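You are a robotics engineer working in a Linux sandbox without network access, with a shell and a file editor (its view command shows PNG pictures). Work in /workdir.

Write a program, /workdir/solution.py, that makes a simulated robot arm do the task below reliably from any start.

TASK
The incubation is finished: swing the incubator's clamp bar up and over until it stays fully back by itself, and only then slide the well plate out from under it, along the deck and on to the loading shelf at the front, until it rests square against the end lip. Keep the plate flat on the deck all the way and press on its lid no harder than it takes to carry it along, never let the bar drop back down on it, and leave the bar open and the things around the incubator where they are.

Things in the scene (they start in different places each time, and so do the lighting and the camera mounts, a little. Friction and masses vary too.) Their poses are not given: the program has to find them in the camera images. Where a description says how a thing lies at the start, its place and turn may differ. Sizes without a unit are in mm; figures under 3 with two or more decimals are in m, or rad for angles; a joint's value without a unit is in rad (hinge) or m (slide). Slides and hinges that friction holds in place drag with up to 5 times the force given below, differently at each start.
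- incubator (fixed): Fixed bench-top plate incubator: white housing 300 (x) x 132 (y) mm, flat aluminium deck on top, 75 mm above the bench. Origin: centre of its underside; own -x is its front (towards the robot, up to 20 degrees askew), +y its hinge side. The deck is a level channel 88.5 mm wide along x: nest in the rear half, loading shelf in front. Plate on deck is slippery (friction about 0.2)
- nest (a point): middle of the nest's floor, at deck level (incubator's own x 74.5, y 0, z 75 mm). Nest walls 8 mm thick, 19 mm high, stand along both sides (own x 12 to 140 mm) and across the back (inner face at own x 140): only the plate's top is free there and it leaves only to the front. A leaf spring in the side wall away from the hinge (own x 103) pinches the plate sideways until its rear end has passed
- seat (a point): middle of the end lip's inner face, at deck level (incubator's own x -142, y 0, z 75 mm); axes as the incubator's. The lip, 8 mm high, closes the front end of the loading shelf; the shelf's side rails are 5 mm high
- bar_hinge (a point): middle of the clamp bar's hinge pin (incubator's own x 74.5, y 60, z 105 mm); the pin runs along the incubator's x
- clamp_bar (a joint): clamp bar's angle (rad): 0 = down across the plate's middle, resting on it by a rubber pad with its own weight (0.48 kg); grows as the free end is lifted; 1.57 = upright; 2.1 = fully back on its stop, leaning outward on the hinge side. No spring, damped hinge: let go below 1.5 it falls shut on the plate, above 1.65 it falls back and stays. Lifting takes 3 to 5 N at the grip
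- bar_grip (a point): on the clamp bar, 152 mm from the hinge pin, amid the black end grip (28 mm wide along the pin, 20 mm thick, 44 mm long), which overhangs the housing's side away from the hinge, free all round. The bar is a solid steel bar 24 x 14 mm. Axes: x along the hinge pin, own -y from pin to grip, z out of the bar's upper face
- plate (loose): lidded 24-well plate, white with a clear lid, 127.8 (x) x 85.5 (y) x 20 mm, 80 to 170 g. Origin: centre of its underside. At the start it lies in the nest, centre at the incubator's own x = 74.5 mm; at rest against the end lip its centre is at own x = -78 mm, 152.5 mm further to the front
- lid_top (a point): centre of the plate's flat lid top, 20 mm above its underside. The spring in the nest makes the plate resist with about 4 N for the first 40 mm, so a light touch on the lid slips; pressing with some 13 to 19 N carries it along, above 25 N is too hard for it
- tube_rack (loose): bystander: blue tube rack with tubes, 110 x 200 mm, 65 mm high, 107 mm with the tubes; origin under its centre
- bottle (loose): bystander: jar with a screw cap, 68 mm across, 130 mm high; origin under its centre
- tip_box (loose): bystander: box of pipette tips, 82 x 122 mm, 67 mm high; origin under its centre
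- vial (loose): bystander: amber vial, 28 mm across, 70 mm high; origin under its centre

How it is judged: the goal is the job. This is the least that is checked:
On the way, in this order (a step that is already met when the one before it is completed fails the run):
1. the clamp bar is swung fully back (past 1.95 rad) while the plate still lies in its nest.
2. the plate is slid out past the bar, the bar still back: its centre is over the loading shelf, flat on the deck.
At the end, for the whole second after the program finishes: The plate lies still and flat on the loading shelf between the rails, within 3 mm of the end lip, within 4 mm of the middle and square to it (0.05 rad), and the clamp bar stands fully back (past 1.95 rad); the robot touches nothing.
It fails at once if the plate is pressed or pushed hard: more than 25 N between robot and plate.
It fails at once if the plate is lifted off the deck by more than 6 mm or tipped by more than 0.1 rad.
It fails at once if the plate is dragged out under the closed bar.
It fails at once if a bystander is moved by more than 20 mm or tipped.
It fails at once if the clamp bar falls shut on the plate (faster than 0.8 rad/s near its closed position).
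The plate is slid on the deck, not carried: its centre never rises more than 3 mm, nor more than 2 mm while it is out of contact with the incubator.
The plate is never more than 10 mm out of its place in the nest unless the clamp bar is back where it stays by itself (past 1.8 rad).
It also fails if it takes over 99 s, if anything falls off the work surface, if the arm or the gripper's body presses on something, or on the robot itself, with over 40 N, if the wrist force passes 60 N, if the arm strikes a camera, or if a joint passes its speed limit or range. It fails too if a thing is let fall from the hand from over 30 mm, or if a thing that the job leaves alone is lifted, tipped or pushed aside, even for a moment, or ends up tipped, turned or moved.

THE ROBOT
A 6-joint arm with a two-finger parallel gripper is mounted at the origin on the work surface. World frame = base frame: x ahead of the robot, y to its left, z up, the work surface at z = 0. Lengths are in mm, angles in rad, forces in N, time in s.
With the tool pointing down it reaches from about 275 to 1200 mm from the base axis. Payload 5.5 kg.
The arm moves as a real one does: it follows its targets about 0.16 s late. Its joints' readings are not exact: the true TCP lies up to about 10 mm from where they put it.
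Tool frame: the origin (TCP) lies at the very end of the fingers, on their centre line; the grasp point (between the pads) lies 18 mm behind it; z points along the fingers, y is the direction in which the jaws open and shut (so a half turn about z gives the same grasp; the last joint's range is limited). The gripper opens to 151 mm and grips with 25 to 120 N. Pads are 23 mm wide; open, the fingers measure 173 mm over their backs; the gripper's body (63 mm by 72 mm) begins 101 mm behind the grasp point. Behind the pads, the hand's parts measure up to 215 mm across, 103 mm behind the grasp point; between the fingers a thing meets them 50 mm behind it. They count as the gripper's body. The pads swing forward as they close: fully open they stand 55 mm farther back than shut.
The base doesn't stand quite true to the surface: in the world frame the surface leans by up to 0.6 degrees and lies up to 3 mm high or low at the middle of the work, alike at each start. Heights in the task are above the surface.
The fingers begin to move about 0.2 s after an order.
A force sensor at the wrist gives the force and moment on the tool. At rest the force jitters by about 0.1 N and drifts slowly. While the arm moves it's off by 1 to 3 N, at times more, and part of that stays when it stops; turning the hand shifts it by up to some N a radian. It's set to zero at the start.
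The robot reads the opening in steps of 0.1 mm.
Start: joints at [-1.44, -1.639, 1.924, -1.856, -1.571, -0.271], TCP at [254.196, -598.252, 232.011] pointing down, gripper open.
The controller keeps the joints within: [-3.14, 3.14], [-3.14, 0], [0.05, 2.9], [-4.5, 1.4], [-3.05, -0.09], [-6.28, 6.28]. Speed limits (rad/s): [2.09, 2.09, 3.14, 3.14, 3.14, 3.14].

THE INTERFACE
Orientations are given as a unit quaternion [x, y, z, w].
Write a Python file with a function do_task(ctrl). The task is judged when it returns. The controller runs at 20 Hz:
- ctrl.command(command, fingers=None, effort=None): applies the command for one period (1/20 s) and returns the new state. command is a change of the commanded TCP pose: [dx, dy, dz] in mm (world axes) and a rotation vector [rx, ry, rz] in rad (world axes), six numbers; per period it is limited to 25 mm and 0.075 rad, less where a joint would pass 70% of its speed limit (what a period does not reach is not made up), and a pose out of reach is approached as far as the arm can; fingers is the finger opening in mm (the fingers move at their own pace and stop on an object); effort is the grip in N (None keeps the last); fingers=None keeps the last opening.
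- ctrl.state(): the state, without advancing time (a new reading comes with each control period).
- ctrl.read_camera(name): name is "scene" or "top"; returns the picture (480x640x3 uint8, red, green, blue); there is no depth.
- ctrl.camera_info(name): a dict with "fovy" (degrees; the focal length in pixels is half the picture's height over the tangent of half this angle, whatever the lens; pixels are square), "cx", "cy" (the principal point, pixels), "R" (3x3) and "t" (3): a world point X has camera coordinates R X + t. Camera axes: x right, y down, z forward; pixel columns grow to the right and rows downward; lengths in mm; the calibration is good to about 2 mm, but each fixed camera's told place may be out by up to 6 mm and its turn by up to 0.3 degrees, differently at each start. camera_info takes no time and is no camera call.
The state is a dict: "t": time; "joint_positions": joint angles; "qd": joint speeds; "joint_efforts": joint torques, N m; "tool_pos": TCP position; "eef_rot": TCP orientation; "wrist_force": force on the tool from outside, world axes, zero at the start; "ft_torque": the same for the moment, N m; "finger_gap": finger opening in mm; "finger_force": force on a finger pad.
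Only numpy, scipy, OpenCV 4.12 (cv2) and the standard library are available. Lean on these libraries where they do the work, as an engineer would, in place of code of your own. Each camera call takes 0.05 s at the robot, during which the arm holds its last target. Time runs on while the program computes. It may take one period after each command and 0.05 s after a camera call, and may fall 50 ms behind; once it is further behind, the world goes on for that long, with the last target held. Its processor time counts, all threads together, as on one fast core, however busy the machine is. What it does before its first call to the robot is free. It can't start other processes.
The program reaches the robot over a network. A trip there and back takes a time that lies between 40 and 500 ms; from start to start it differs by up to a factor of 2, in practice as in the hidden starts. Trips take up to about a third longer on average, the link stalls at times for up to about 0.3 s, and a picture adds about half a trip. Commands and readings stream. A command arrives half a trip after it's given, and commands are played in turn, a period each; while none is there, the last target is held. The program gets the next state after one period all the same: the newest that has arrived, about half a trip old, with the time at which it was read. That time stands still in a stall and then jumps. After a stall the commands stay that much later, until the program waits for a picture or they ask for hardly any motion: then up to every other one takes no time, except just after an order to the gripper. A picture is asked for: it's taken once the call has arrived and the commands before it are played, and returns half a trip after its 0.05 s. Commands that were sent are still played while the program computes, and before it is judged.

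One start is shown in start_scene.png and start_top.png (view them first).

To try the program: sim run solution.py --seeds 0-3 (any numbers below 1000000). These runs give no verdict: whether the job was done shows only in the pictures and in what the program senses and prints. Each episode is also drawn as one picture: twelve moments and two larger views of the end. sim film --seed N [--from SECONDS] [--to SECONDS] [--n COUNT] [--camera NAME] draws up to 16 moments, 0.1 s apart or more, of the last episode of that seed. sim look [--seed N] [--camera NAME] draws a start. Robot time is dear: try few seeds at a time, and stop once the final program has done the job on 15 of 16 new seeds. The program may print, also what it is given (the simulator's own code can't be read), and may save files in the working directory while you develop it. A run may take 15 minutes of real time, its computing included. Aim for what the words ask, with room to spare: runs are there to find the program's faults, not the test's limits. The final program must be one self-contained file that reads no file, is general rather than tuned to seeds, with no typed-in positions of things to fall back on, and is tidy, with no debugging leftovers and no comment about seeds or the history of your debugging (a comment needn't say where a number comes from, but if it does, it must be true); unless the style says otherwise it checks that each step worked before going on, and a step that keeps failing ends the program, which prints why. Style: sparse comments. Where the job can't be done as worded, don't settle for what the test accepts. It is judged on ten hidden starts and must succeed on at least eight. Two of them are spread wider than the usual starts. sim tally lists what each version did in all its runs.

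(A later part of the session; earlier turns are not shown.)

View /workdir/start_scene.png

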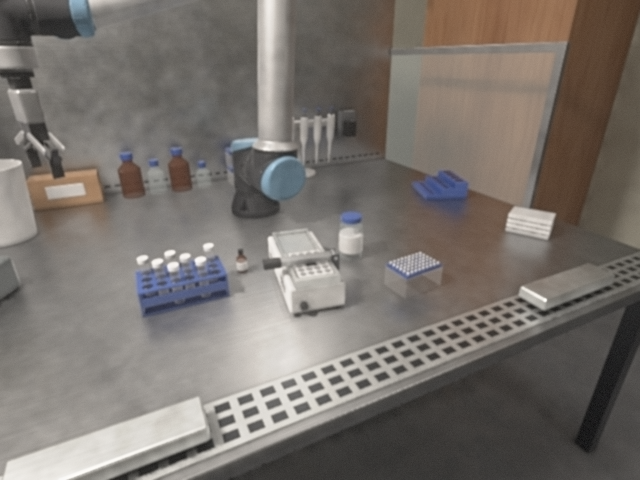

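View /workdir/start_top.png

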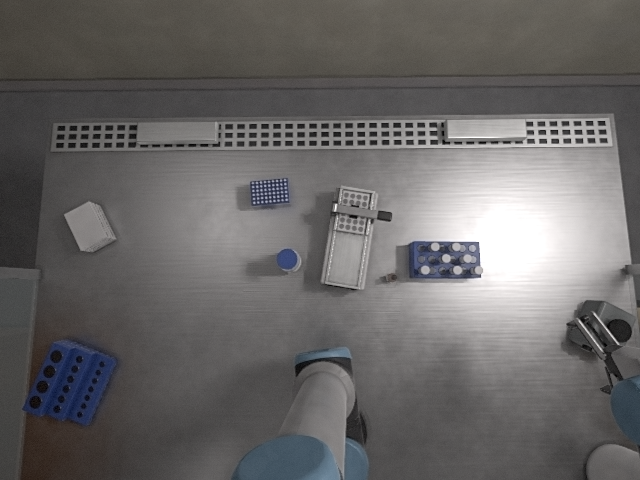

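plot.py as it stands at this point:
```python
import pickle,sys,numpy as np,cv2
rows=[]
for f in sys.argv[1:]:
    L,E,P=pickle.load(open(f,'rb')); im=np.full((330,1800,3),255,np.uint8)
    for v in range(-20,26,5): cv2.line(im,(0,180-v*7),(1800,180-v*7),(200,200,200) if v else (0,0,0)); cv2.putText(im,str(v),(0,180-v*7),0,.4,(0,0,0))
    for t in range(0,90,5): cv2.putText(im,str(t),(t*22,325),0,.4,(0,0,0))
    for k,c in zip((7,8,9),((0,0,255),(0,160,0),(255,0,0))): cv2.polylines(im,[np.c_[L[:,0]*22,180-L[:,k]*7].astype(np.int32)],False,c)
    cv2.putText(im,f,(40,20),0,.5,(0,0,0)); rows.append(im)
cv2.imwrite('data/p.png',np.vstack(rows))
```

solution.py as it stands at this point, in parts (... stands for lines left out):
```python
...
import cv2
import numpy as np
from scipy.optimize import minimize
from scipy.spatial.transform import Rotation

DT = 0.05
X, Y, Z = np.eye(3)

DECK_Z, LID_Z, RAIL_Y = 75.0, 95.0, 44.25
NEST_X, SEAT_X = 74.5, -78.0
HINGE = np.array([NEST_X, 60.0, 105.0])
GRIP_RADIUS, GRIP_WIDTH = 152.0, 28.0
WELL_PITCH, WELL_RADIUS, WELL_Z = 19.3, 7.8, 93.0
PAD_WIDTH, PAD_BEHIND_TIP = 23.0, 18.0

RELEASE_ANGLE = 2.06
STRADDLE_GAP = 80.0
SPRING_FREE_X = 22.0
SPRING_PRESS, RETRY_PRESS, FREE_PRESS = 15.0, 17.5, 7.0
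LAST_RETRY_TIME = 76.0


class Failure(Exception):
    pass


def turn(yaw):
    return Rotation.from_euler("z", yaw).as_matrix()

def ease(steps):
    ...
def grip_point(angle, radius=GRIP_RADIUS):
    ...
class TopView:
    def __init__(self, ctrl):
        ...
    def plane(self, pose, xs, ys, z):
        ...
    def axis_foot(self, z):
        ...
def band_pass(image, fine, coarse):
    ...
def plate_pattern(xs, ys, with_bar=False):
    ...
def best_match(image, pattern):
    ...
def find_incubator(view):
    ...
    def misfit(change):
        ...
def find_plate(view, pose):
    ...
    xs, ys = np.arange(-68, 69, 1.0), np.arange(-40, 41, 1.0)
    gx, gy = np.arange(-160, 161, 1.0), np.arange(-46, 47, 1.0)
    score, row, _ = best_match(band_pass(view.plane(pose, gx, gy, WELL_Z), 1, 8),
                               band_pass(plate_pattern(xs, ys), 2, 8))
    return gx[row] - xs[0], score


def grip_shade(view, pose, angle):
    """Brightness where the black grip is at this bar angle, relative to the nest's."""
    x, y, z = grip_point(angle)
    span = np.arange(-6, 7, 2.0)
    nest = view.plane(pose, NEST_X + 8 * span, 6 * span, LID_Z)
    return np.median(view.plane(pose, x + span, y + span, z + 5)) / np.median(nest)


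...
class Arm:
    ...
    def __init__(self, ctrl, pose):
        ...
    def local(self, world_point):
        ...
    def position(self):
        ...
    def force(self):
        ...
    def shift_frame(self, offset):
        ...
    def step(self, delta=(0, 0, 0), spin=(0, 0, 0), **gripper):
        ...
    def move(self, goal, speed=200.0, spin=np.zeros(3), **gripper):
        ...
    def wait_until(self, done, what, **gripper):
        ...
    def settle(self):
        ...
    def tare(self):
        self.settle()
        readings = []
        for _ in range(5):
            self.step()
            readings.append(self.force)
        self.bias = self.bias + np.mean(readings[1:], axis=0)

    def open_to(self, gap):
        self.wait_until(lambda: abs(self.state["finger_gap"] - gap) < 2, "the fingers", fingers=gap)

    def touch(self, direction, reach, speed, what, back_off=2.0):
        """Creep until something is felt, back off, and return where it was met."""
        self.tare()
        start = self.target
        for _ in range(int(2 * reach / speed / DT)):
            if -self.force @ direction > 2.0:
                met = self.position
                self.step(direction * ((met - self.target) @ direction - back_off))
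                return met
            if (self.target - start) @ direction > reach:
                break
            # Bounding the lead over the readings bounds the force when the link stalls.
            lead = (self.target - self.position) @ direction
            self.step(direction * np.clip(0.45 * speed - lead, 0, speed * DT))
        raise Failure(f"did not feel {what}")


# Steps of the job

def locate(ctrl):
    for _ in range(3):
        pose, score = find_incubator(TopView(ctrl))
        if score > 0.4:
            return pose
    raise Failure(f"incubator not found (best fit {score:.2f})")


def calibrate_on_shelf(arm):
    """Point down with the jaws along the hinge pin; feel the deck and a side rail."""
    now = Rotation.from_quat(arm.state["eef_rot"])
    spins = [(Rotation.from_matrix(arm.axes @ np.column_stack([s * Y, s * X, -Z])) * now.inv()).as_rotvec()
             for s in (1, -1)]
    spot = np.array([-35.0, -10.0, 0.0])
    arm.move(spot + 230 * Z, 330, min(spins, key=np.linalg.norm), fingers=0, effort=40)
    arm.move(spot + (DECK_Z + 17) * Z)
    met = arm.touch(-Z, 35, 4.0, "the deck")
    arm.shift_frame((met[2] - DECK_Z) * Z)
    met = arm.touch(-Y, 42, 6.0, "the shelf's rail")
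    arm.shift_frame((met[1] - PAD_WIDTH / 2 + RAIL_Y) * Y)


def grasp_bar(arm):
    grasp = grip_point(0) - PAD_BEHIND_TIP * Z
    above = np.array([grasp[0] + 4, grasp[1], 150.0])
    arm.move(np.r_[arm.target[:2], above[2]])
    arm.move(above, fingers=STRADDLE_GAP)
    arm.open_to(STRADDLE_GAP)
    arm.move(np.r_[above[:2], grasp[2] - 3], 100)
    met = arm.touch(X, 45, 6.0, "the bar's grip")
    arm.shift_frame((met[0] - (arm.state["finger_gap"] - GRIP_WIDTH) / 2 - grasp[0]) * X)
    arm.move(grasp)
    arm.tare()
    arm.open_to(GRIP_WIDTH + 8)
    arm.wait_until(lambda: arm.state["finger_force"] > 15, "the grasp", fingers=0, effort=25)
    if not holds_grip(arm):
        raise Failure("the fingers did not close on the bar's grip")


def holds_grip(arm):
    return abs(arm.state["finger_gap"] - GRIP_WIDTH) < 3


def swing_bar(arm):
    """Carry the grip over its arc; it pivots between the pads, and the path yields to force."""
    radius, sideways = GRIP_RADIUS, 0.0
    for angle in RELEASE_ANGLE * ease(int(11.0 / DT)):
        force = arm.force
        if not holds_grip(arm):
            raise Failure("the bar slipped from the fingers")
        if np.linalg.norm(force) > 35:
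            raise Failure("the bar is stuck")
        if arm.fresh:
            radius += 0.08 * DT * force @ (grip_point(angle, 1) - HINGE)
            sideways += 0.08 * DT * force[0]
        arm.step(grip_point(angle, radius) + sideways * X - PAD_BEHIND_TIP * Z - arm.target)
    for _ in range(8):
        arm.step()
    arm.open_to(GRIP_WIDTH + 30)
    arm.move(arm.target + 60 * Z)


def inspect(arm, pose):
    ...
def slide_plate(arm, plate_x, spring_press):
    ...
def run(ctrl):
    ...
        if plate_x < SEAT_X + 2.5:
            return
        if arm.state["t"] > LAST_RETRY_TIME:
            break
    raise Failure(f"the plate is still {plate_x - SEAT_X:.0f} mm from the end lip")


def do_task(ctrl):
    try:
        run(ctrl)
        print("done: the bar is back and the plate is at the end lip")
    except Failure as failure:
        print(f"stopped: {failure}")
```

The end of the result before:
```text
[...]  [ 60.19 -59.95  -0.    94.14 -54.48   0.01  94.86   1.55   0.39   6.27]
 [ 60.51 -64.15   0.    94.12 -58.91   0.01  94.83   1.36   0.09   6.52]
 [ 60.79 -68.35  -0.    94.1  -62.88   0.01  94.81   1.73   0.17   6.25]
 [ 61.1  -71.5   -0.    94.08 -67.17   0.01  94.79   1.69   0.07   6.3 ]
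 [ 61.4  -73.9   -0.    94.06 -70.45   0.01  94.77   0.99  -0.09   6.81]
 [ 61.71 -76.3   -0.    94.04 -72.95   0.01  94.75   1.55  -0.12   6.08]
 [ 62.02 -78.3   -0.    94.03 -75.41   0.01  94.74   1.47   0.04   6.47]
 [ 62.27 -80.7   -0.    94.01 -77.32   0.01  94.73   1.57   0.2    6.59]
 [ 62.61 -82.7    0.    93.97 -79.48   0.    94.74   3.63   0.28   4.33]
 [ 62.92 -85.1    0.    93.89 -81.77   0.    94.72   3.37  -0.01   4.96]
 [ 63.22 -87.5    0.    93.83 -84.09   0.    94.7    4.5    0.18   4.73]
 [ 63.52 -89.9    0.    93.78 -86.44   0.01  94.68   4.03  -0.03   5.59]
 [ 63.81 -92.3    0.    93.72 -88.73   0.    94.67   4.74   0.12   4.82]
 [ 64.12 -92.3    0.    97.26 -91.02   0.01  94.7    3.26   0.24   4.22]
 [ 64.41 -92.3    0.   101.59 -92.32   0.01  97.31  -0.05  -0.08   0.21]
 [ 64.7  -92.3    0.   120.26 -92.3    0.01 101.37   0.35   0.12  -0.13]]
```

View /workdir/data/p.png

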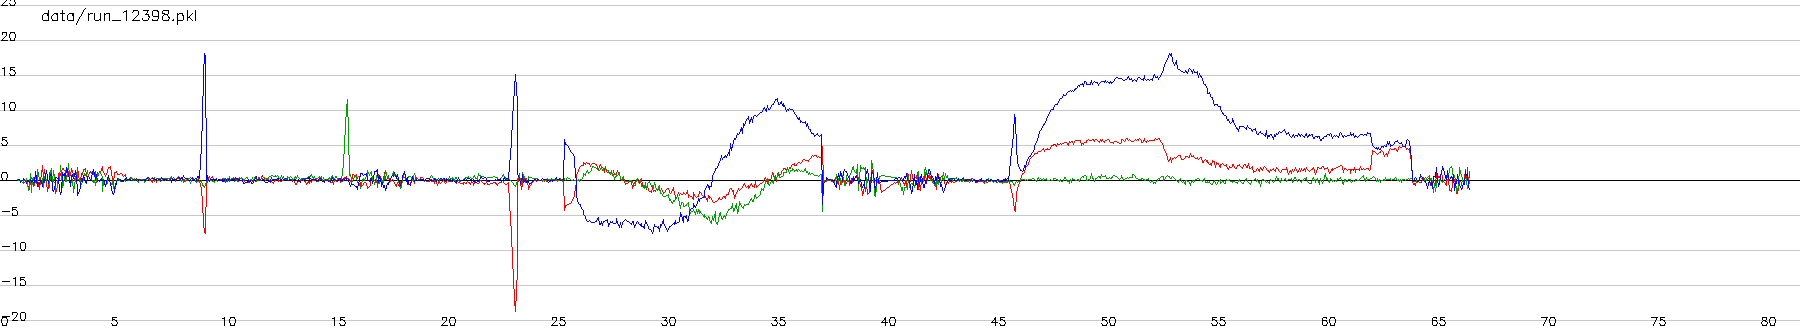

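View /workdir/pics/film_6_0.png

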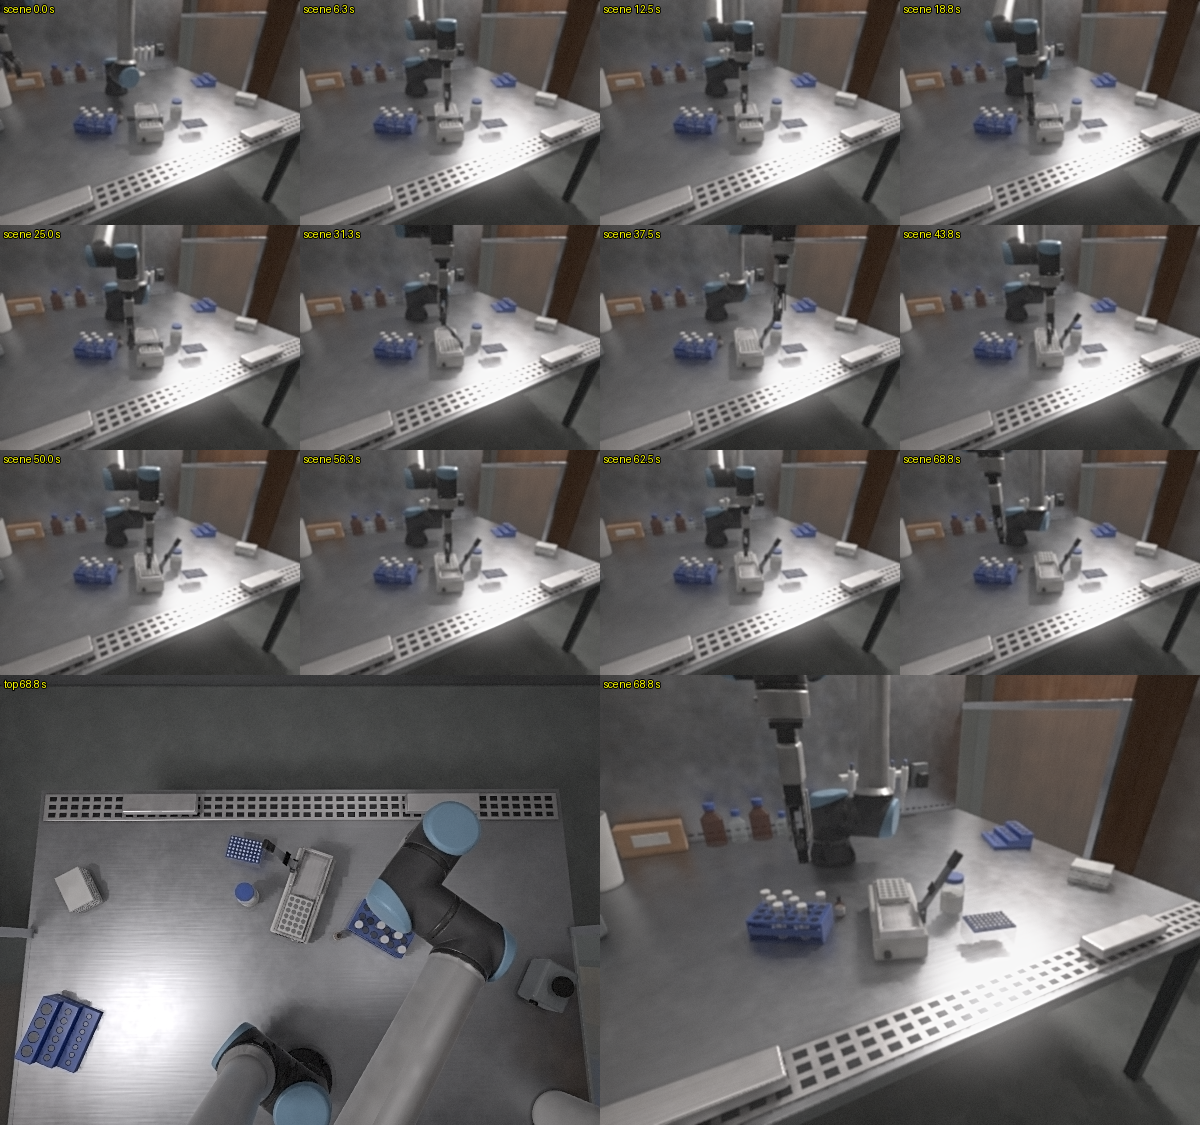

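```bash
cd /workdir; python3 - <<'E'
s=open('solution.py').read()
def rep(a,b,new):
    global s
    i=s.index(a); j=s.index(b,i) if b else len(s); s=s[:i]+new+s[j:]
rep('DECK_Z, LID_Z','class Failure','''DECK_Z, LID_Z = 75.0, 95.0
RAIL_Y, NEST_WALL_X = 44.25, 12.0
NEST_X, SEAT_X, SPRING_FREE_X = 74.5, -78.0, 28.0
HINGE = np.array([NEST_X, 60.0, 105.0])
GRIP_RADIUS, GRIP_WIDTH = 152.0, 28.0
WELL_PITCH, WELL_RADIUS, WELL_Z = 19.3, 7.8, 93.0
PAD_WIDTH, FINGER_THICKNESS, PAD_BEHIND_TIP = 23.0, 11.0, 18.0

RELEASE_ANGLE = 2.06
LID_PRESSES = [(14.0, 7.0), (16.5, 10.0), (16.5, 13.0)]  # per try: against the spring, clear of it
LAST_RETRY_TIME = 82.0


''')
rep('def grip_shade','# Motion','''def bar_is_down(view, start_view, pose):
    """Whether the closed bar's place still looks as it did at the start."""
    xs, ys = NEST_X + np.arange(-24, 25, 2.0), np.arange(-124, 41, 2.0)
    strips = [band_pass(v.plane(pose, xs, ys, HINGE[2]), 1, 6).ravel() for v in (view, start_view)]
    return np.corrcoef(*strips)[0, 1] > 0.75


''')
rep('    def open_to','    def touch','''    def rise_to(self, z, **gripper):
        if z > self.target[2]:
            self.move(np.r_[self.target[:2], z], **gripper)

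    def open_to(self, gap):
        self.wait_until(lambda: abs(self.state["finger_gap"] - gap) < 2, "the fingers", fingers=gap)

''')
s=s.replace("direction > 2.0:","direction > 2.5:")
rep('def locate','def holds_grip','''def locate(ctrl):
    for _ in range(3):
        view = TopView(ctrl)
        pose, score = find_incubator(view)
        if score > 0.45:
            return pose, view
    raise Failure(f"incubator not found (best fit {score:.2f})")


def calibrate(arm):
    """Point down with the jaws along the hinge pin; feel the deck, a rail and a nest wall's end."""
    now = Rotation.from_quat(arm.state["eef_rot"])
    spins = [(Rotation.from_matrix(arm.axes @ np.column_stack([s * Y, s * X, -Z])) * now.inv()).as_rotvec()
             for s in (1, -1)]
    spot = np.array([-35.0, -10.0, 0.0])
    arm.move(spot + 220 * Z, 330, min(spins, key=np.linalg.norm), fingers=0, effort=40)
    arm.move(spot + (DECK_Z + 18) * Z)
    met = arm.touch(-Z, 36, 4.0, "the deck")
    arm.shift_frame((met[2] - DECK_Z) * Z)
    met = arm.touch(-Y, 45, 6.0, "the shelf's rail")
    arm.shift_frame((met[1] - PAD_WIDTH / 2 + RAIL_Y) * Y)
    arm.rise_to(DECK_Z + 11)
    arm.move(np.array([NEST_WALL_X - FINGER_THICKNESS - 22, -RAIL_Y - 1.5 - PAD_WIDTH / 2, DECK_Z + 11]))
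    met = arm.touch(X, 44, 5.0, "the nest wall", back_off=4.0)
    arm.shift_frame((met[0] + FINGER_THICKNESS - NEST_WALL_X) * X)


def grasp_bar(arm):
    grasp = grip_point(0) - PAD_BEHIND_TIP * Z
    arm.move(arm.target - 6 * X)
    arm.rise_to(140)
    arm.move(np.r_[grasp[:2], 140], fingers=GRIP_WIDTH + 24)
    arm.open_to(GRIP_WIDTH + 24)
    arm.move(grasp, 100)
    arm.tare()
    arm.open_to(GRIP_WIDTH + 6)
    arm.wait_until(lambda: arm.state["finger_force"] > 15, "the grasp", fingers=0, effort=25)
    if not holds_grip(arm):
        raise Failure("the fingers did not close on the bar's grip")


def take_hold_of_bar(arm):
    for tries_left in (1, 0):
        try:
            calibrate(arm)
            grasp_bar(arm)
            return
        except Failure as failure:
            arm.open_to(GRIP_WIDTH + 24)
            arm.rise_to(180)
            if not tries_left:
                raise
            print(f"trying again: {failure}")


''')
rep('    arm.move(arm.target + 60 * Z)','def do_task','''    arm.rise_to(arm.target[2] + 70)


def inspect(arm, pose, start_view):
    """Stand out of the top camera's sight line; check the bar and return the plate's place."""
    arm.rise_to(200)
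    arm.move(arm.local([pose[0], 0.55 * pose[1] - 240, 250]), 330, fingers=0, effort=40)
    for _ in range(3):
        view = TopView(arm.ctrl)
        if bar_is_down(view, start_view, pose):
            raise Failure("the bar is still down")
        plate_x, score = find_plate(view, pose)
        if score > 0.45:
            return plate_x
    raise Failure("cannot see the plate on the deck")


def slide_plate(arm, plate_x, spring_press, free_press):
    """Drag the plate by its lid: firmly past the leaf spring, then lightly until the lip stops it."""
    arm.move(np.array([plate_x, 0, 190]), 330)
    arm.move(np.array([plate_x, 0, LID_Z + 4.5]))
    lid_z = arm.touch(-Z, 9, 1.2, "the plate's lid", back_off=0.0)[2]
    speed, mean_force = 0.0, np.zeros(3)
    for _ in range(int(30 / DT)):
        (x, _, z), force = arm.position, arm.force
        mean_force += 0.25 * (force - mean_force)
        # A plate that has stopped drags on the fingertips far more than one that slides.
        stopped = mean_force[0] > 0.45 * mean_force[2] > 1.0
        if x < min(SEAT_X, plate_x) - (4 if stopped else 25):
            break
        if np.linalg.norm(force) > 22 or z < lid_z - 5:
            print("sliding broken off: the lid does not feel right")
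            break
        press = spring_press if x > SPRING_FREE_X else free_press
        if x > plate_x - 5 and force[2] < 0.7 * press:
            pace = 2.0
        else:
            pace = 14.0 if SEAT_X + 14 < x < SPRING_FREE_X else 7.0
        speed += np.clip(pace - speed, -1, 1)
        velocity = np.array([-speed, 0.05 * force[1], 0.1 * (force[2] - press)])
        arm.step(velocity * DT * arm.fresh)
    arm.move(arm.target + 8 * Z, 20)


def run(ctrl):
    pose, start_view = locate(ctrl)
    arm = Arm(ctrl, pose)
    take_hold_of_bar(arm)
    swing_bar(arm)
    plate_x = inspect(arm, pose, start_view)
    for presses in LID_PRESSES:
        slide_plate(arm, plate_x, *presses)
        plate_x = inspect(arm, pose, start_view)
        if plate_x < SEAT_X + 2.5:
            return
        if arm.state["t"] > LAST_RETRY_TIME:
            break
    raise Failure(f"the plate is still {plate_x - SEAT_X:.0f} mm from the end lip")


''')
open('solution.py','w').write(s)
w=open('wrap.txt').read()
w=w.replace("grip_shade calibrate_on_shelf","calibrate")
w=w.replace("_do=do_task","""_bd=bar_is_down
def bar_is_down(view,sv,pose):
    xs, ys = NEST_X + np.arange(-24, 25, 2.0), np.arange(-124, 41, 2.0)
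    c=np.corrcoef(*[band_pass(v.plane(pose, xs, ys, HINGE[2]), 1, 6).ravel() for v in (view, sv)])[0,1]
    x,y,z=grip_point(2.1); sp=np.arange(-6,7,2.)
    print('   downcorr %.2f shade %.2f'%(c,np.median(view.plane(pose,x+sp,y+sp,z+5))/np.median(view.plane(pose,NEST_X+8*sp,6*sp,LID_Z))))
    return _bd(view,sv,pose)
_do=do_task""")
open('wrap.txt','w').write(w)
E
cat solution.py wrap.txt > dev.py; rm data/run_*; sim run dev.py --seeds 1-3; python3 plot.py data/run_*
```

View /workdir/data/p.png

```text
seed 1: ran (71.69 s, 0.34 s of it while the program computed)
  peaks (forces smoothed over 0.04 s; joint_speed as a share of its limit): {'wrist_N': 17.74, 'joint_speed': 0.31}
  printed:
    find_incubator t=0.0  [5.57892e+02 5.48560e+01 3.18000e-01 9.04000e-01]
    touch t=9.5 peak=7.7 [-34.984 -10.003  79.452]
    touch t=17.2 peak=19.8 [-35.034 -50.237  76.934]
    touch t=23.7 peak=6.1 [  1.785 -57.236  85.916]
    calibrate t=23.7 peak=19.8 
    grasp_bar t=28.0 peak=17.0 
    swing_bar t=40.7 peak=16.4 
       downcorr 0.34 shade 0.37
    find_plate t=42.6  [75.     0.905]
    touch t=49.4 peak=3.6 [ 7.5050e+01 -8.0000e-03  9.6193e+01]
    slide_plate t=67.6 peak=17.2 
       downcorr 0.23 shade 0.38
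    find_plate t=69.8  [-78.      0.907]
    done: the bar is back and the plate is at the end lip
    data/run_34921.pkl
seed 2: ran (28.15 s, 0.37 s of it while the program computed)
  peaks (forces smoothed over 0.04 s; joint_speed as a share of its limit): {'wrist_N': 30.13, 'joint_speed': 0.31}
  printed:
    find_incubator t=0.0  [ 5.87421e+02  4.07900e+01 -2.81000e-01  9.33000e-01]
    touch t=9.8 peak=17.0 [-34.772  -9.999  79.582]
    touch t=16.3 peak=30.8 [-35.015 -42.226  76.996]
    touch t=22.2 peak=3.6 [ -2.363 -57.241  85.934]
    calibrate t=22.2 peak=30.8 
    grasp_bar t=26.6 peak=38.3 
    stopped: the bar is stuck
    data/run_425.pkl
seed 3: ran (68.71 s, 0.38 s of it while the program computed)
  peaks (forces smoothed over 0.04 s; joint_speed as a share of its limit): {'wrist_N': 20.25, 'joint_speed': 0.27}
  printed:
    find_incubator t=0.0  [ 5.7584e+02 -9.1352e+01  6.0000e-02  8.9500e-01]
    touch t=9.2 peak=10.0 [-34.935 -10.017  78.567]
    touch t=14.7 peak=22.6 [-35.019 -36.661  76.974]
    touch t=20.9 peak=6.1 [ -0.259 -57.232  85.894]
    calibrate t=20.9 peak=22.6 
    grasp_bar t=25.2 peak=31.1 
    swing_bar t=38.0 peak=16.1 
       downcorr 0.34 shade 0.33
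    find_plate t=39.5  [75.     0.899]
    touch t=46.3 peak=4.5 [ 7.5066e+01 -8.0000e-03  9.6089e+01]
    slide_plate t=64.7 peak=16.7 
       downcorr 0.11 shade 0.38
    find_plate t=66.8  [-78.      0.943]
    done: the bar is back and the plate is at the end lip
    data/run_21619.pkl
seed 1 drawn, picture: /workdir/pics/film_9_1.png
seed 2 drawn, picture: /workdir/pics/film_9_2.png
seed 3 drawn, picture: /workdir/pics/film_9_3.png
3 run
```

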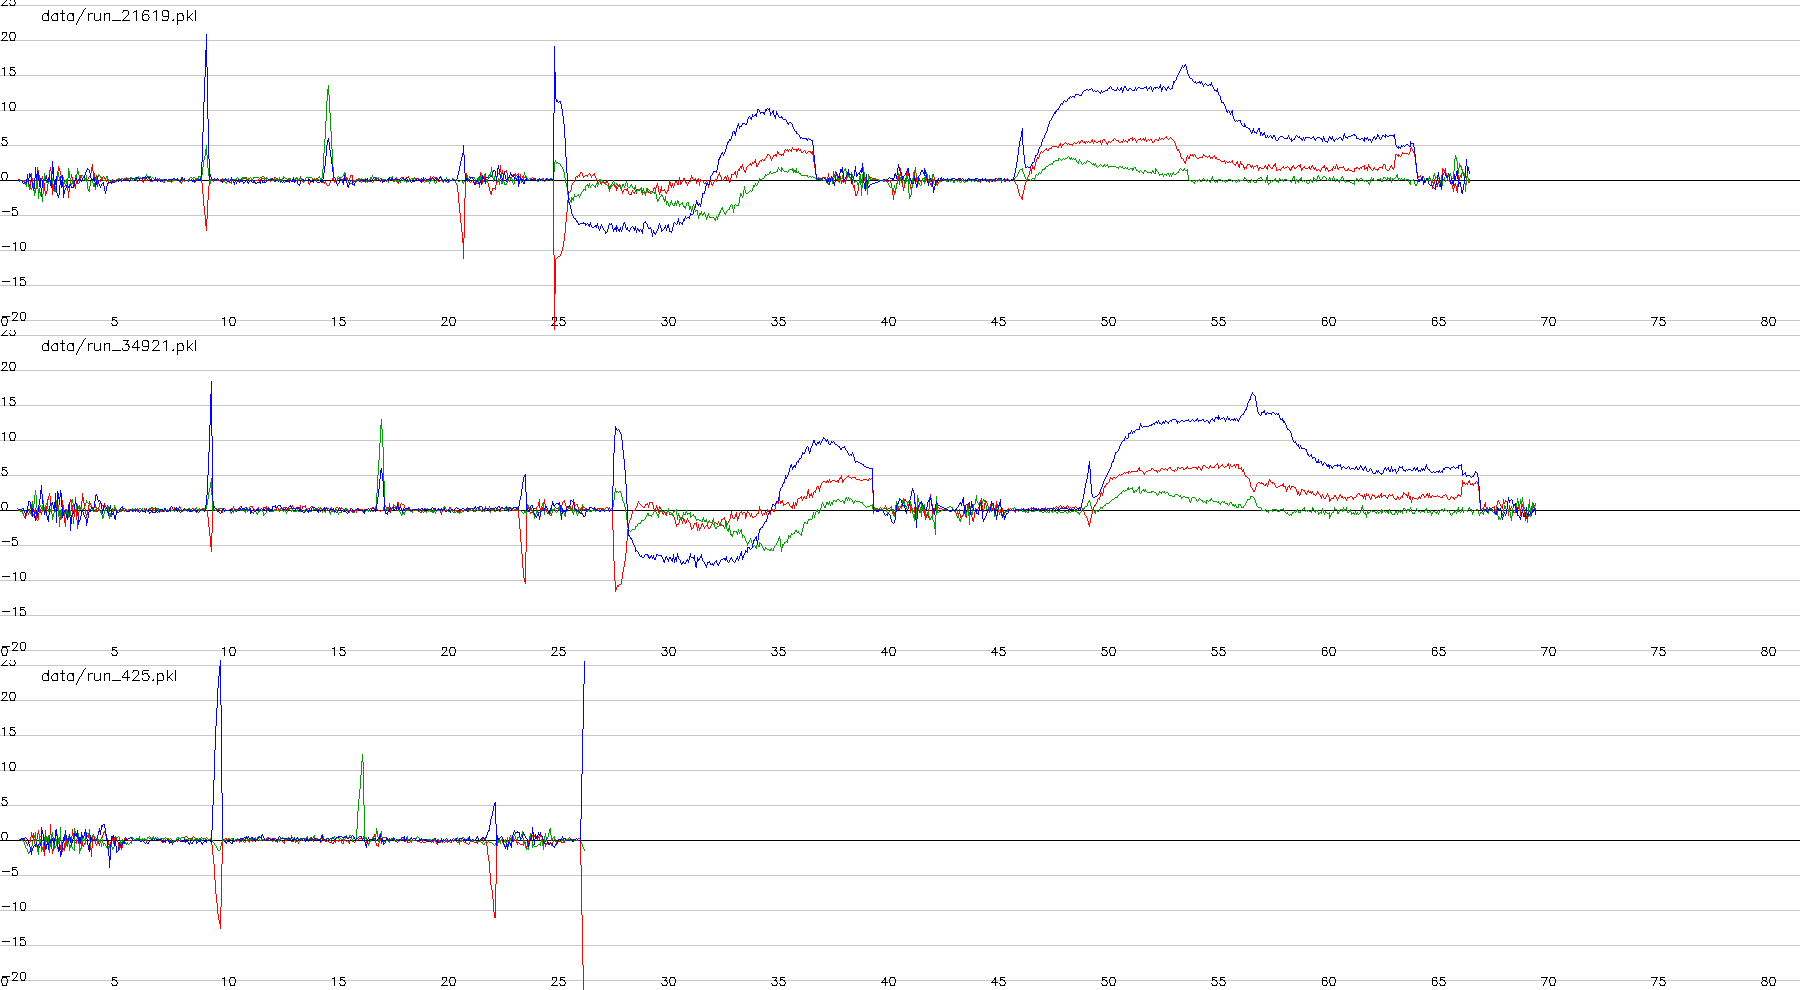

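```bash
cd /workdir; python3 -c "
import pickle,numpy as np,glob
np.set_printoptions(precision=2,suppress=True,linewidth=200)
for f in glob.glob('data/run_*'):
  L,E,P=pickle.load(open(f,'rb')); print(f)
  e=[e for e in E if e[0]=='grasp_bar'][0]; print(L[e[2]-4:e[2]+5]); print(L[e[2]+10:e[2]+220:30])
  e=[e for e in E if e[0]=='touch'][2]; print(L[e[2]-4:e[2]+2])
"
```

```text
data/run_21619.pkl
[[ 25.11  74.5  -92.    87.    74.49 -91.99  86.99   0.08   0.06   0.04  33.96   0.  ]
 [ 25.14  74.5  -92.    87.    74.49 -91.99  86.99  -0.1   -0.14   0.12  33.96   0.  ]
 [ 25.2   74.5  -92.    87.    74.38 -92.02  86.99 -24.39   2.36  19.1   27.93  12.75]
 [ 25.25  74.5  -92.    87.    73.98 -92.04  87.13 -11.34   2.84  11.89  27.34  23.85]
 [ 25.28  74.45 -91.99  87.02  73.98 -92.03  87.14 -11.25   2.38  11.23  27.34  23.87]
 [ 25.32  74.41 -91.98  87.08  73.98 -92.04  87.15 -11.13   2.49  11.39  27.34  23.88]
 [ 25.38  74.37 -91.97  87.17  73.97 -92.03  87.14 -10.9    2.38  11.1   27.34  23.88]
 [ 25.44  74.32 -91.96  87.31  73.97 -92.03  87.15 -10.91   2.4   11.17  27.34  23.89]
 [ 25.48  74.28 -91.95  87.48  73.97 -92.03  87.15 -10.84   2.17  11.26  27.34  23.89]]
[[ 25.78  74.07 -91.91  89.27  73.85 -92.06  87.38  -4.05  -1.36   0.11  27.2   24.9 ]
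 [ 27.29  74.07 -89.37 115.41  73.51 -90.41 107.39  -0.34   0.07  -6.72  27.2   25.78]
 [ 28.81  73.95 -72.88 160.49  73.3  -77.61 150.27  -1.79  -1.24  -6.84  27.2   26.29]
 [ 30.31  73.76 -33.7  206.02  73.25 -43.17 197.4   -1.88  -3.43  -7.15  27.2   27.57]
 [ 31.79  73.71  22.71 233.39  73.59   9.32 229.37  -0.77  -4.83  -3.3   27.2   28.46]
 [ 33.3   73.71  78.74 237.11  74.31  67.19 238.76   0.78  -3.64   6.7   27.2   30.75]
 [ 34.81  73.94 118.05 227.71  74.94 111.48 231.16   3.02   0.82  10.04  27.2   32.27]]
[[ 20.81   1.   -57.25  86.    -0.5  -57.25  85.99  -0.92  -0.02   0.17  -0.     0.56]
 [ 20.85   1.25 -57.25  86.    -0.38 -57.24  85.95  -2.43  -0.2    1.08  -0.     1.22]
 [ 20.9    1.5  -57.25  86.    -0.26 -57.23  85.89  -3.88  -0.27   1.56  -0.     1.96]
 [ 20.94  -4.26 -57.25  86.    -0.18 -57.23  85.84  -5.57  -0.07   2.53  -0.     2.86]
 [ 21.01  -3.44 -57.25  86.     1.2  -57.22  85.76  -8.11  -0.25   3.49  -0.     4.12]
 [ 21.05  -4.56 -57.25  86.     1.27 -57.21  85.7   -9.74  -0.49   4.12  -0.     4.91]]
data/run_425.pkl
[[ 26.37  74.5  -92.    87.    74.49 -92.    86.99   0.08  -0.12  -0.18  33.96   0.  ]
 [ 26.37  74.5  -92.    87.    74.49 -92.    86.99   0.08  -0.12  -0.18  33.96   0.  ]
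 [ 26.37  74.5  -92.    87.    74.49 -92.    86.99   0.08  -0.12  -0.18  33.96   0.  ]
 [ 26.56  74.5  -92.    87.    74.32 -92.01  86.96 -28.62  -1.56  25.48  27.93  15.34]]
[]
[[ 22.12  -0.69 -57.25  86.    -2.63 -57.24  85.99  -0.    -0.26   0.3    0.     0.  ]
 [ 22.17  -0.44 -57.25  86.    -2.44 -57.24  85.97  -1.59  -0.36   0.89  -0.     0.69]
 [ 22.2   -0.19 -57.25  86.    -2.36 -57.24  85.93  -2.64  -0.2    1.32  -0.     1.15]
 [ 22.24  -6.36 -57.25  86.    -2.27 -57.24  85.88  -3.26  -0.36   1.43  -0.     1.69]
 [ 22.32  -3.44 -57.25  86.     1.23 -57.23  85.76  -6.07  -0.29   2.76  -0.     2.97]
 [ 22.37  -4.56 -57.25  86.     1.3  -57.22  85.67  -7.56  -0.51   3.71  -0.     3.82]]
data/run_34921.pkl
[[ 27.82  74.5  -92.    87.    74.49 -91.99  86.99   0.21  -0.    -0.03  33.96   0.  ]
 [ 27.86  74.5  -92.    87.    74.49 -91.99  86.99   0.19  -0.08  -0.05  33.96   0.  ]
 [ 27.91  74.5  -92.    87.    74.48 -92.    87.    -5.8    0.99   6.72  28.96   5.07]
 [ 27.97  74.5  -92.    87.    73.98 -92.04  87.12 -11.63   3.    11.98  27.34  23.88]
 [ 28.    74.45 -91.99  87.02  73.98 -92.04  87.14 -11.22   2.47  11.66  27.34  23.86]
 [ 28.06  74.41 -91.98  87.08  73.97 -92.04  87.14 -10.81   2.59  11.43  27.34  23.87]
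 [ 28.12  74.37 -91.97  87.17  73.97 -92.04  87.14 -10.88   2.46  11.44  27.34  23.88]
 [ 28.15  74.32 -91.96  87.31  73.97 -92.04  87.14 -10.64   2.64  11.4   27.34  23.88]
 [ 28.22  74.28 -91.95  87.48  73.96 -92.04  87.15 -10.62   2.68  11.09  27.34  23.89]]
[[ 28.51  74.07 -91.9   89.27  73.83 -92.06  87.4   -3.53  -1.99  -0.66  27.2   24.96]
 [ 30.01  74.08 -89.36 115.41  73.48 -90.39 107.37   0.3   -0.2   -6.52  27.2   25.87]
 [ 31.51  73.95 -72.85 160.47  73.23 -77.8  149.67  -2.45  -0.71  -7.    27.2   26.36]
 [ 33.01  73.7  -33.65 205.96  73.12 -43.65 196.85  -2.31  -1.67  -6.66  27.2   27.68]
 [ 34.52  73.59  22.74 233.26  73.47  10.31 229.6    0.56  -5.19  -2.8   27.2   28.28]
 [ 36.01  73.63  78.72 236.95  74.22  67.44 238.6    0.2   -3.53   5.78  27.2   30.43]
 [ 37.52  73.89 117.98 227.56  74.92 111.55 230.97   3.92   0.33  10.05  27.2   31.95]]
[[ 23.57   3.   -57.25  86.     1.48 -57.25  85.99  -0.29   0.27   0.08  -0.     0.08]
 [ 23.62   3.25 -57.25  86.     1.66 -57.24  85.96  -1.84  -0.07   1.12  -0.     0.97]
 [ 23.67   3.5  -57.25  86.     1.78 -57.24  85.92  -3.58  -0.08   1.69  -0.     1.72]
 [ 23.72  -2.22 -57.25  86.     1.89 -57.23  85.86  -5.57  -0.23   2.38  -0.     2.74]
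 [ 23.77  -3.62 -57.25  86.     1.19 -57.22  85.8   -7.05  -0.31   3.45  -0.     3.69]
 [ 23.82  -5.11 -57.25  86.     1.28 -57.21  85.74  -9.36  -0.51   4.45  -0.     4.68]]
```

```bash
cd /workdir; python3 - <<'E'
s=open('solution.py').read()
s=s.replace("23.0, 11.0, 18.0","23.0, 10.0, 18.0")
s=s.replace('arm.touch(-Z, 36, 4.0,','arm.touch(-Z, 36, 3.0,').replace("(DECK_Z + 18) * Z","(DECK_Z + 17) * Z")
s=s.replace('''    arm.open_to(GRIP_WIDTH + 6)
    arm.wait_until(lambda: arm.state["finger_force"] > 15, "the grasp", fingers=0, effort=25)
''','''    gap = GRIP_WIDTH + 6
    arm.open_to(gap)
    # Close slowly, yielding to whichever pad meets the grip first.
    for _ in range(int(5 / DT)):
        if gap < GRIP_WIDTH - 2:
            break
        force = arm.force
        gap -= 4.0 * DT * (abs(force[0]) < 3)
        arm.step(0.1 * DT * force * [1, 0, 1] * arm.fresh, fingers=gap, effort=25)
    arm.wait_until(lambda: arm.state["finger_force"] > 15, "the grasp", fingers=0)
''')
open('solution.py','w').write(s)
E
cat solution.py wrap.txt > dev.py; rm data/run_*; sim run dev.py --seeds 2,4,5; python3 plot.py data/run_*;  python3 -c "
import pickle,numpy as np,glob
np.set_printoptions(precision=2,suppress=True,linewidth=200)
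L,E,P=pickle.load(open('data/run_425.pkl','rb'))
e=[e for e in E if e[0]=='grasp_bar'][0]; print(L[e[2]-50:e[2]+10:2])"
```

View /workdir/data/p.png

```text
seed 2: ran (73.4 s, 0.37 s of it while the program computed)
  peaks (forces smoothed over 0.04 s; joint_speed as a share of its limit): {'wrist_N': 20.92, 'joint_speed': 0.31}
  printed:
    find_incubator t=0.0  [ 5.87421e+02  4.07900e+01 -2.81000e-01  9.33000e-01]
    touch t=10.6 peak=7.6 [-34.884  -9.999  79.653]
    touch t=17.0 peak=22.8 [-35.014 -42.231  76.995]
    touch t=22.7 peak=3.9 [ -2.341 -57.24   85.922]
    calibrate t=22.7 peak=22.8 
    grasp_bar t=28.9 peak=12.8 
    swing_bar t=41.6 peak=11.4 
       downcorr 0.43 shade 0.25
    find_plate t=43.4  [75.   0.9]
    touch t=50.6 peak=3.9 [7.5073e+01 7.0000e-03 9.5742e+01]
    slide_plate t=69.1 peak=17.4 
       downcorr 0.15 shade 0.31
    find_plate t=71.5  [-79.      0.926]
    done: the bar is back and the plate is at the end lip
    data/run_425.pkl
seed 4: ran (74.59 s, 0.33 s of it while the program computed)
  peaks (forces smoothed over 0.04 s; joint_speed as a share of its limit): {'wrist_N': 16.78, 'joint_speed': 0.33}
  printed:
    find_incubator t=0.0  [ 5.77664e+02  1.12730e+02 -2.96000e-01  9.27000e-01]
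    touch t=10.6 peak=8.5 [-34.875  -9.991  80.138]
    touch t=16.3 peak=17.3 [-35.011 -37.689  77.009]
    touch t=24.1 peak=3.9 [  9.14  -57.243  85.945]
    calibrate t=24.1 peak=17.3 
    grasp_bar t=30.1 peak=8.6 
    swing_bar t=42.8 peak=10.3 
       downcorr 0.34 shade 0.31
    find_plate t=44.7  [74.     0.916]
    touch t=51.8 peak=3.5 [7.4071e+01 1.1000e-02 9.5829e+01]
    slide_plate t=70.1 peak=17.1 
       downcorr 0.20 shade 0.28
    find_plate t=72.6  [-78.     0.94]
    done: the bar is back and the plate is at the end lip
    data/run_21572.pkl
seed 5: ran (73.37 s, 0.37 s of it while the program computed)
  peaks (forces smoothed over 0.04 s; joint_speed as a share of its limit): {'wrist_N': 17.07, 'joint_speed': 0.31}
  printed:
    find_incubator t=0.0  [ 5.71803e+02  5.34500e+01 -1.52000e-01  9.10000e-01]
    touch t=10.4 peak=6.9 [-34.903 -10.001  79.598]
    touch t=16.5 peak=17.9 [-35.018 -40.221  76.986]
    touch t=23.5 peak=6.3 [  5.227 -57.233  85.886]
    calibrate t=23.5 peak=17.9 
    grasp_bar t=29.4 peak=9.6 
    swing_bar t=42.0 peak=11.1 
       downcorr 0.42 shade 0.27
    find_plate t=43.9  [75.     0.911]
    touch t=50.4 peak=3.7 [7.5063e+01 5.0000e-03 9.5933e+01]
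    slide_plate t=69.2 peak=16.7 
       downcorr 0.20 shade 0.27
    find_plate t=71.6  [-77.      0.933]
    done: the bar is back and the plate is at the end lip
    data/run_19920.pkl
seed 2 drawn, picture: /workdir/pics/film_12_2.png
seed 4 drawn, picture: /workdir/pics/film_12_4.png
seed 5 drawn, picture: /workdir/pics/film_12_5.png
3 run
[[ 26.37  74.5  -92.    87.    74.49 -92.    86.99   0.01  -0.11  -0.14  52.04   0.  ]
 [ 26.56  74.5  -92.    87.    74.49 -91.99  86.99   0.05  -0.09   0.02  45.72   0.  ]
 [ 26.65  74.5  -92.    87.    74.49 -91.99  86.99   0.08  -0.16   0.05  34.25   0.  ]
 [ 26.77  74.5  -92.    87.    74.49 -91.99  86.99   0.02  -0.16   0.24  33.96   0.  ]
 [ 26.86  74.5  -92.    87.    74.49 -91.99  86.99  -0.15  -0.2    0.15  33.96   0.  ]
 [ 26.96  74.5  -92.    87.    74.49 -91.99  86.99  -0.24  -0.16   0.04  33.96   0.  ]
 [ 27.05  74.5  -92.    87.    74.49 -91.99  86.99  -0.01  -0.14   0.08  33.96   0.  ]
 [ 27.15  74.5  -92.    87.01  74.49 -91.99  86.99  -0.01  -0.19  -0.12  33.96   0.  ]
 [ 27.25  74.5  -92.    87.    74.49 -91.99  87.     0.09  -0.14   0.25  33.66   0.  ]
 [ 27.34  74.5  -92.    87.01  74.49 -91.99  86.99   0.06  -0.16  -0.04  33.22   0.  ]
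 [ 27.46  74.5  -92.    87.01  74.48 -91.99  86.99  -0.05  -0.19   0.05  32.78   0.  ]
 [ 27.55  74.5  -92.    87.01  74.49 -91.99  87.    -0.15  -0.21   0.18  32.34   0.  ]
 [ 27.66  74.5  -92.    87.01  74.49 -92.    86.99   0.03  -0.09   0.13  31.9    0.  ]
 [ 27.75  74.5  -92.    87.01  74.49 -91.99  87.     0.01  -0.06   0.07  31.61   0.  ]
 [ 27.85  74.5  -92.    87.01  74.49 -92.    87.    -0.    -0.22   0.23  31.16   0.  ]
 [ 27.97  74.5  -92.    87.01  74.49 -91.99  87.    -0.04  -0.     0.28  30.72   0.  ]
 [ 28.07  74.5  -92.    87.01  74.49 -92.    87.    -0.06  -0.23   0.18  30.28   0.  ]
 [ 28.14  74.5  -92.    87.02  74.48 -91.99  87.    -0.06  -0.08   0.12  29.99   0.  ]
 [ 28.24  74.5  -92.    87.02  74.48 -92.    87.    -0.17  -0.13   0.11  29.55   0.  ]
 [ 28.35  74.49 -92.    87.02  74.48 -91.99  87.     0.08  -0.2    0.13  29.25   0.  ]
 [ 28.46  74.49 -92.    87.02  74.48 -91.99  87.01   0.05  -0.11   0.05  28.66   0.  ]
 [ 28.57  74.5  -92.    87.02  74.54 -91.99  87.04   0.39  -0.27   0.31  28.22   1.59]
 [ 28.64  74.5  -92.    87.03  74.55 -91.99  87.06   0.05  -0.15   0.79  28.08   4.27]
 [ 28.76  74.5  -92.    87.03  74.55 -92.    87.1   -0.88   0.16   2.35  27.78  10.78]
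 [ 28.85  74.5  -92.    87.03  74.56 -92.    87.13  -1.15   0.04   2.55  27.64  14.8 ]
 [ 28.97  74.49 -92.    87.02  74.56 -92.    87.17  -2.33  -0.06   4.16  27.34  22.79]
 [ 29.07  74.47 -92.    87.17  74.56 -92.    87.19  -2.18   0.08   3.95  27.2   24.53]
 [ 29.14  74.46 -92.    87.48  74.57 -92.    87.19  -2.33  -0.14   3.84  27.2   24.53]
 [ 29.27  74.44 -92.    87.93  74.57 -92.    87.2   -2.19  -0.12   3.9   27.2   24.53]
 [ 29.33  74.42 -91.99  88.53  74.56 -92.    87.2   -2.14   0.04   3.79  27.2   24.54]]
```

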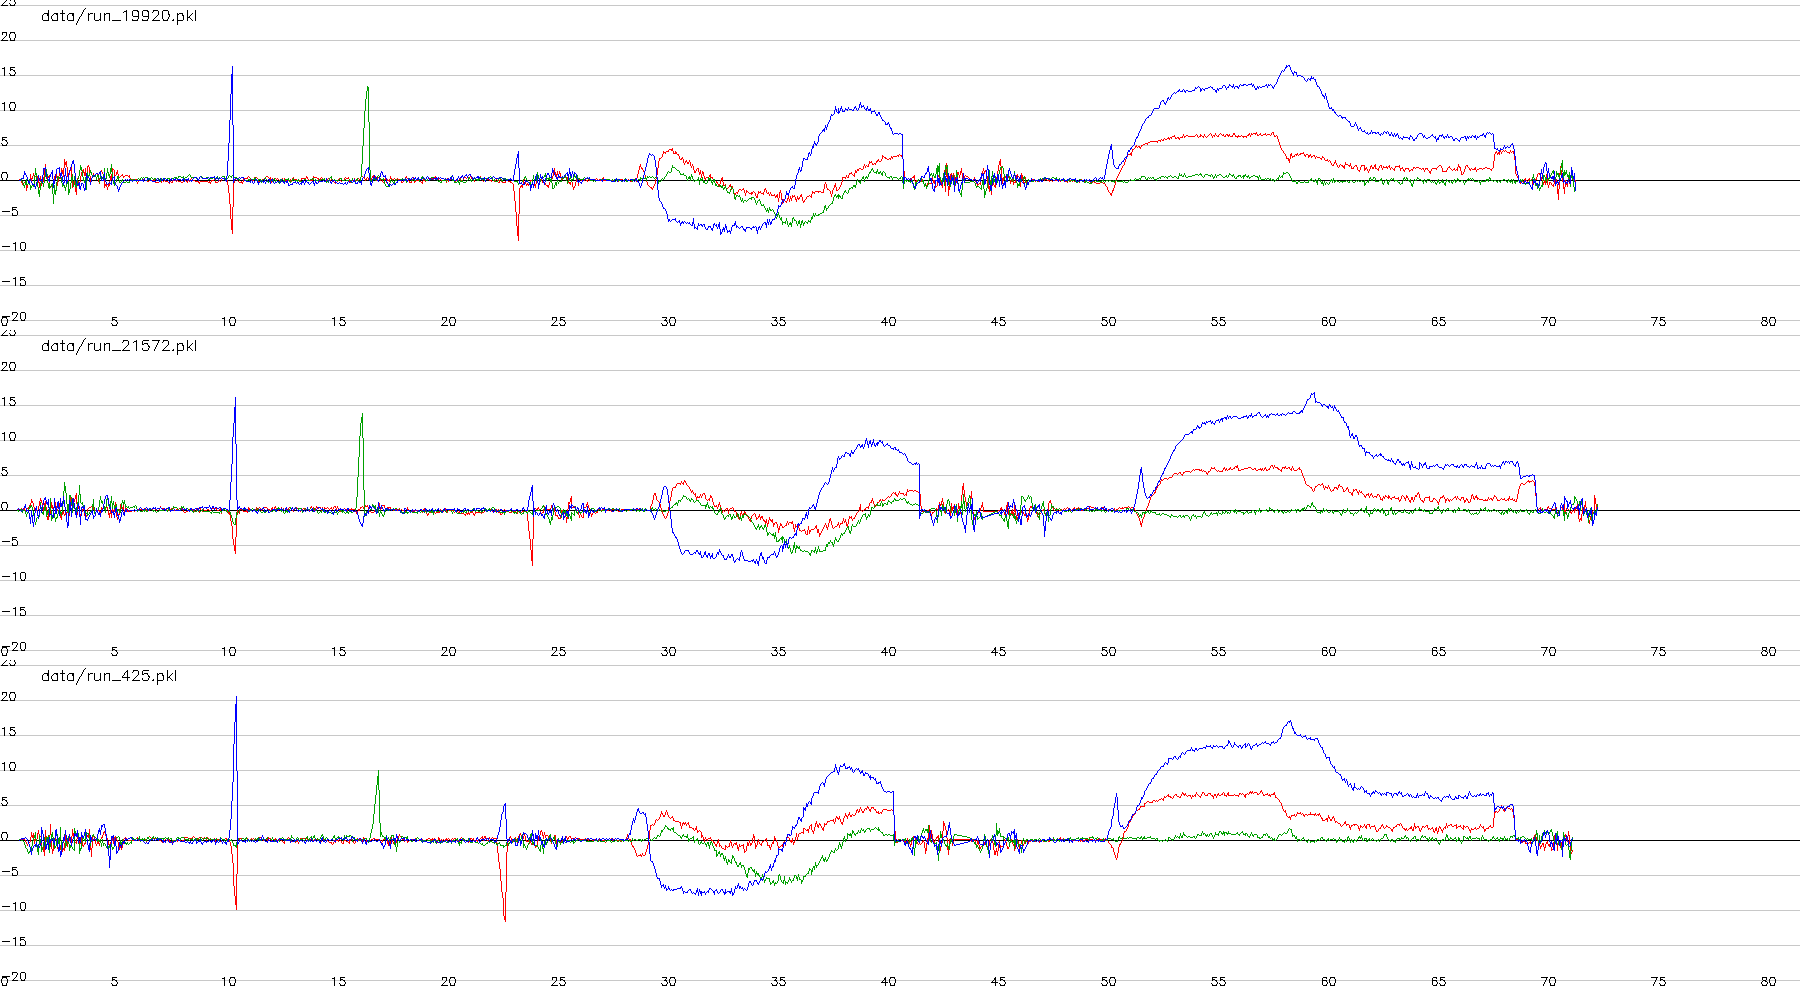

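```bash
cd /workdir; python3 - <<'E'
s=open('solution.py').read()
s=s.replace('''        raise Failure("the fingers did not close on the bar's grip")
''','''        raise Failure("the fingers did not close on the bar's grip")
    arm.shift_frame(arm.target - grasp)
''')
i=s.index("    speed, mean_force = 0.0"); j=s.index("        speed += np.clip")
s=s[:i]+'''    speed, mean_force = 0.0, np.zeros(3)
    pinched = plate_x > SPRING_FREE_X
    for _ in range(int(30 / DT)):
        (x, _, z), force = arm.position, arm.force
        mean_force += 0.25 * (force - mean_force)
        # Drag per unit of press: the deck's friction if the plate runs free, the lid's if it is held.
        drag = mean_force[0] / max(mean_force[2], 1.0)
        if x < SPRING_FREE_X and drag < 0.38:
            pinched = False
        if x < min(SEAT_X, plate_x) - (4 if drag > 0.45 else 25):
            break
        if pinched and x < plate_x - 55:
            print("sliding broken off: the spring still holds the plate")
            break
        if np.linalg.norm(force) > 22 or z < lid_z - 5:
            print("sliding broken off: the lid does not feel right")
            break
        press = spring_press if pinched else free_press
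        if x > plate_x - 5 and force[2] < 0.7 * press:
            pace = 2.0
        else:
            pace = 7.0 if pinched or x < SEAT_X + 14 else 14.0
'''+s[j:]
open('solution.py','w').write(s)
E
(cat solution.py wrap.txt; echo "LID_PRESSES[0]=(3.0,3.0)") > dev.py; rm data/run_*; sim run dev.py --seeds 6; python3 plot.py data/run_*
```

View /workdir/data/p.png

```text
seed 6: ran (93.97 s, 0.35 s of it while the program computed)
  peaks (forces smoothed over 0.04 s; joint_speed as a share of its limit): {'wrist_N': 19.51, 'joint_speed': 0.32}
  printed:
    find_incubator t=0.0  [ 5.62567e+02  7.71630e+01 -8.10000e-02  9.30000e-01]
    touch t=10.5 peak=8.6 [-34.856 -10.004  79.66 ]
    touch t=16.3 peak=18.4 [-35.02  -37.734  76.984]
    touch t=23.4 peak=6.8 [  4.871 -57.228  85.838]
    calibrate t=23.4 peak=18.4 
    grasp_bar t=29.7 peak=13.3 
    swing_bar t=42.4 peak=11.1 
       downcorr 0.24 shade 0.41
    find_plate t=44.3  [74.    0.87]
    touch t=51.3 peak=3.5 [7.4089e+01 4.0000e-03 9.5765e+01]
    sliding broken off: the spring still holds the plate
    slide_plate t=62.2 peak=6.4 
       downcorr 0.23 shade 0.42
    find_plate t=64.5  [74.     0.869]
    touch t=71.5 peak=3.9 [7.4085e+01 3.0000e-03 9.5770e+01]
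    slide_plate t=89.8 peak=19.6 
       downcorr 0.18 shade 0.42
    find_plate t=92.2  [-78.      0.946]
    done: the bar is back and the plate is at the end lip
    data/run_1446.pkl
seed 6 drawn, picture: /workdir/pics/film_13_6.png
1 run
```

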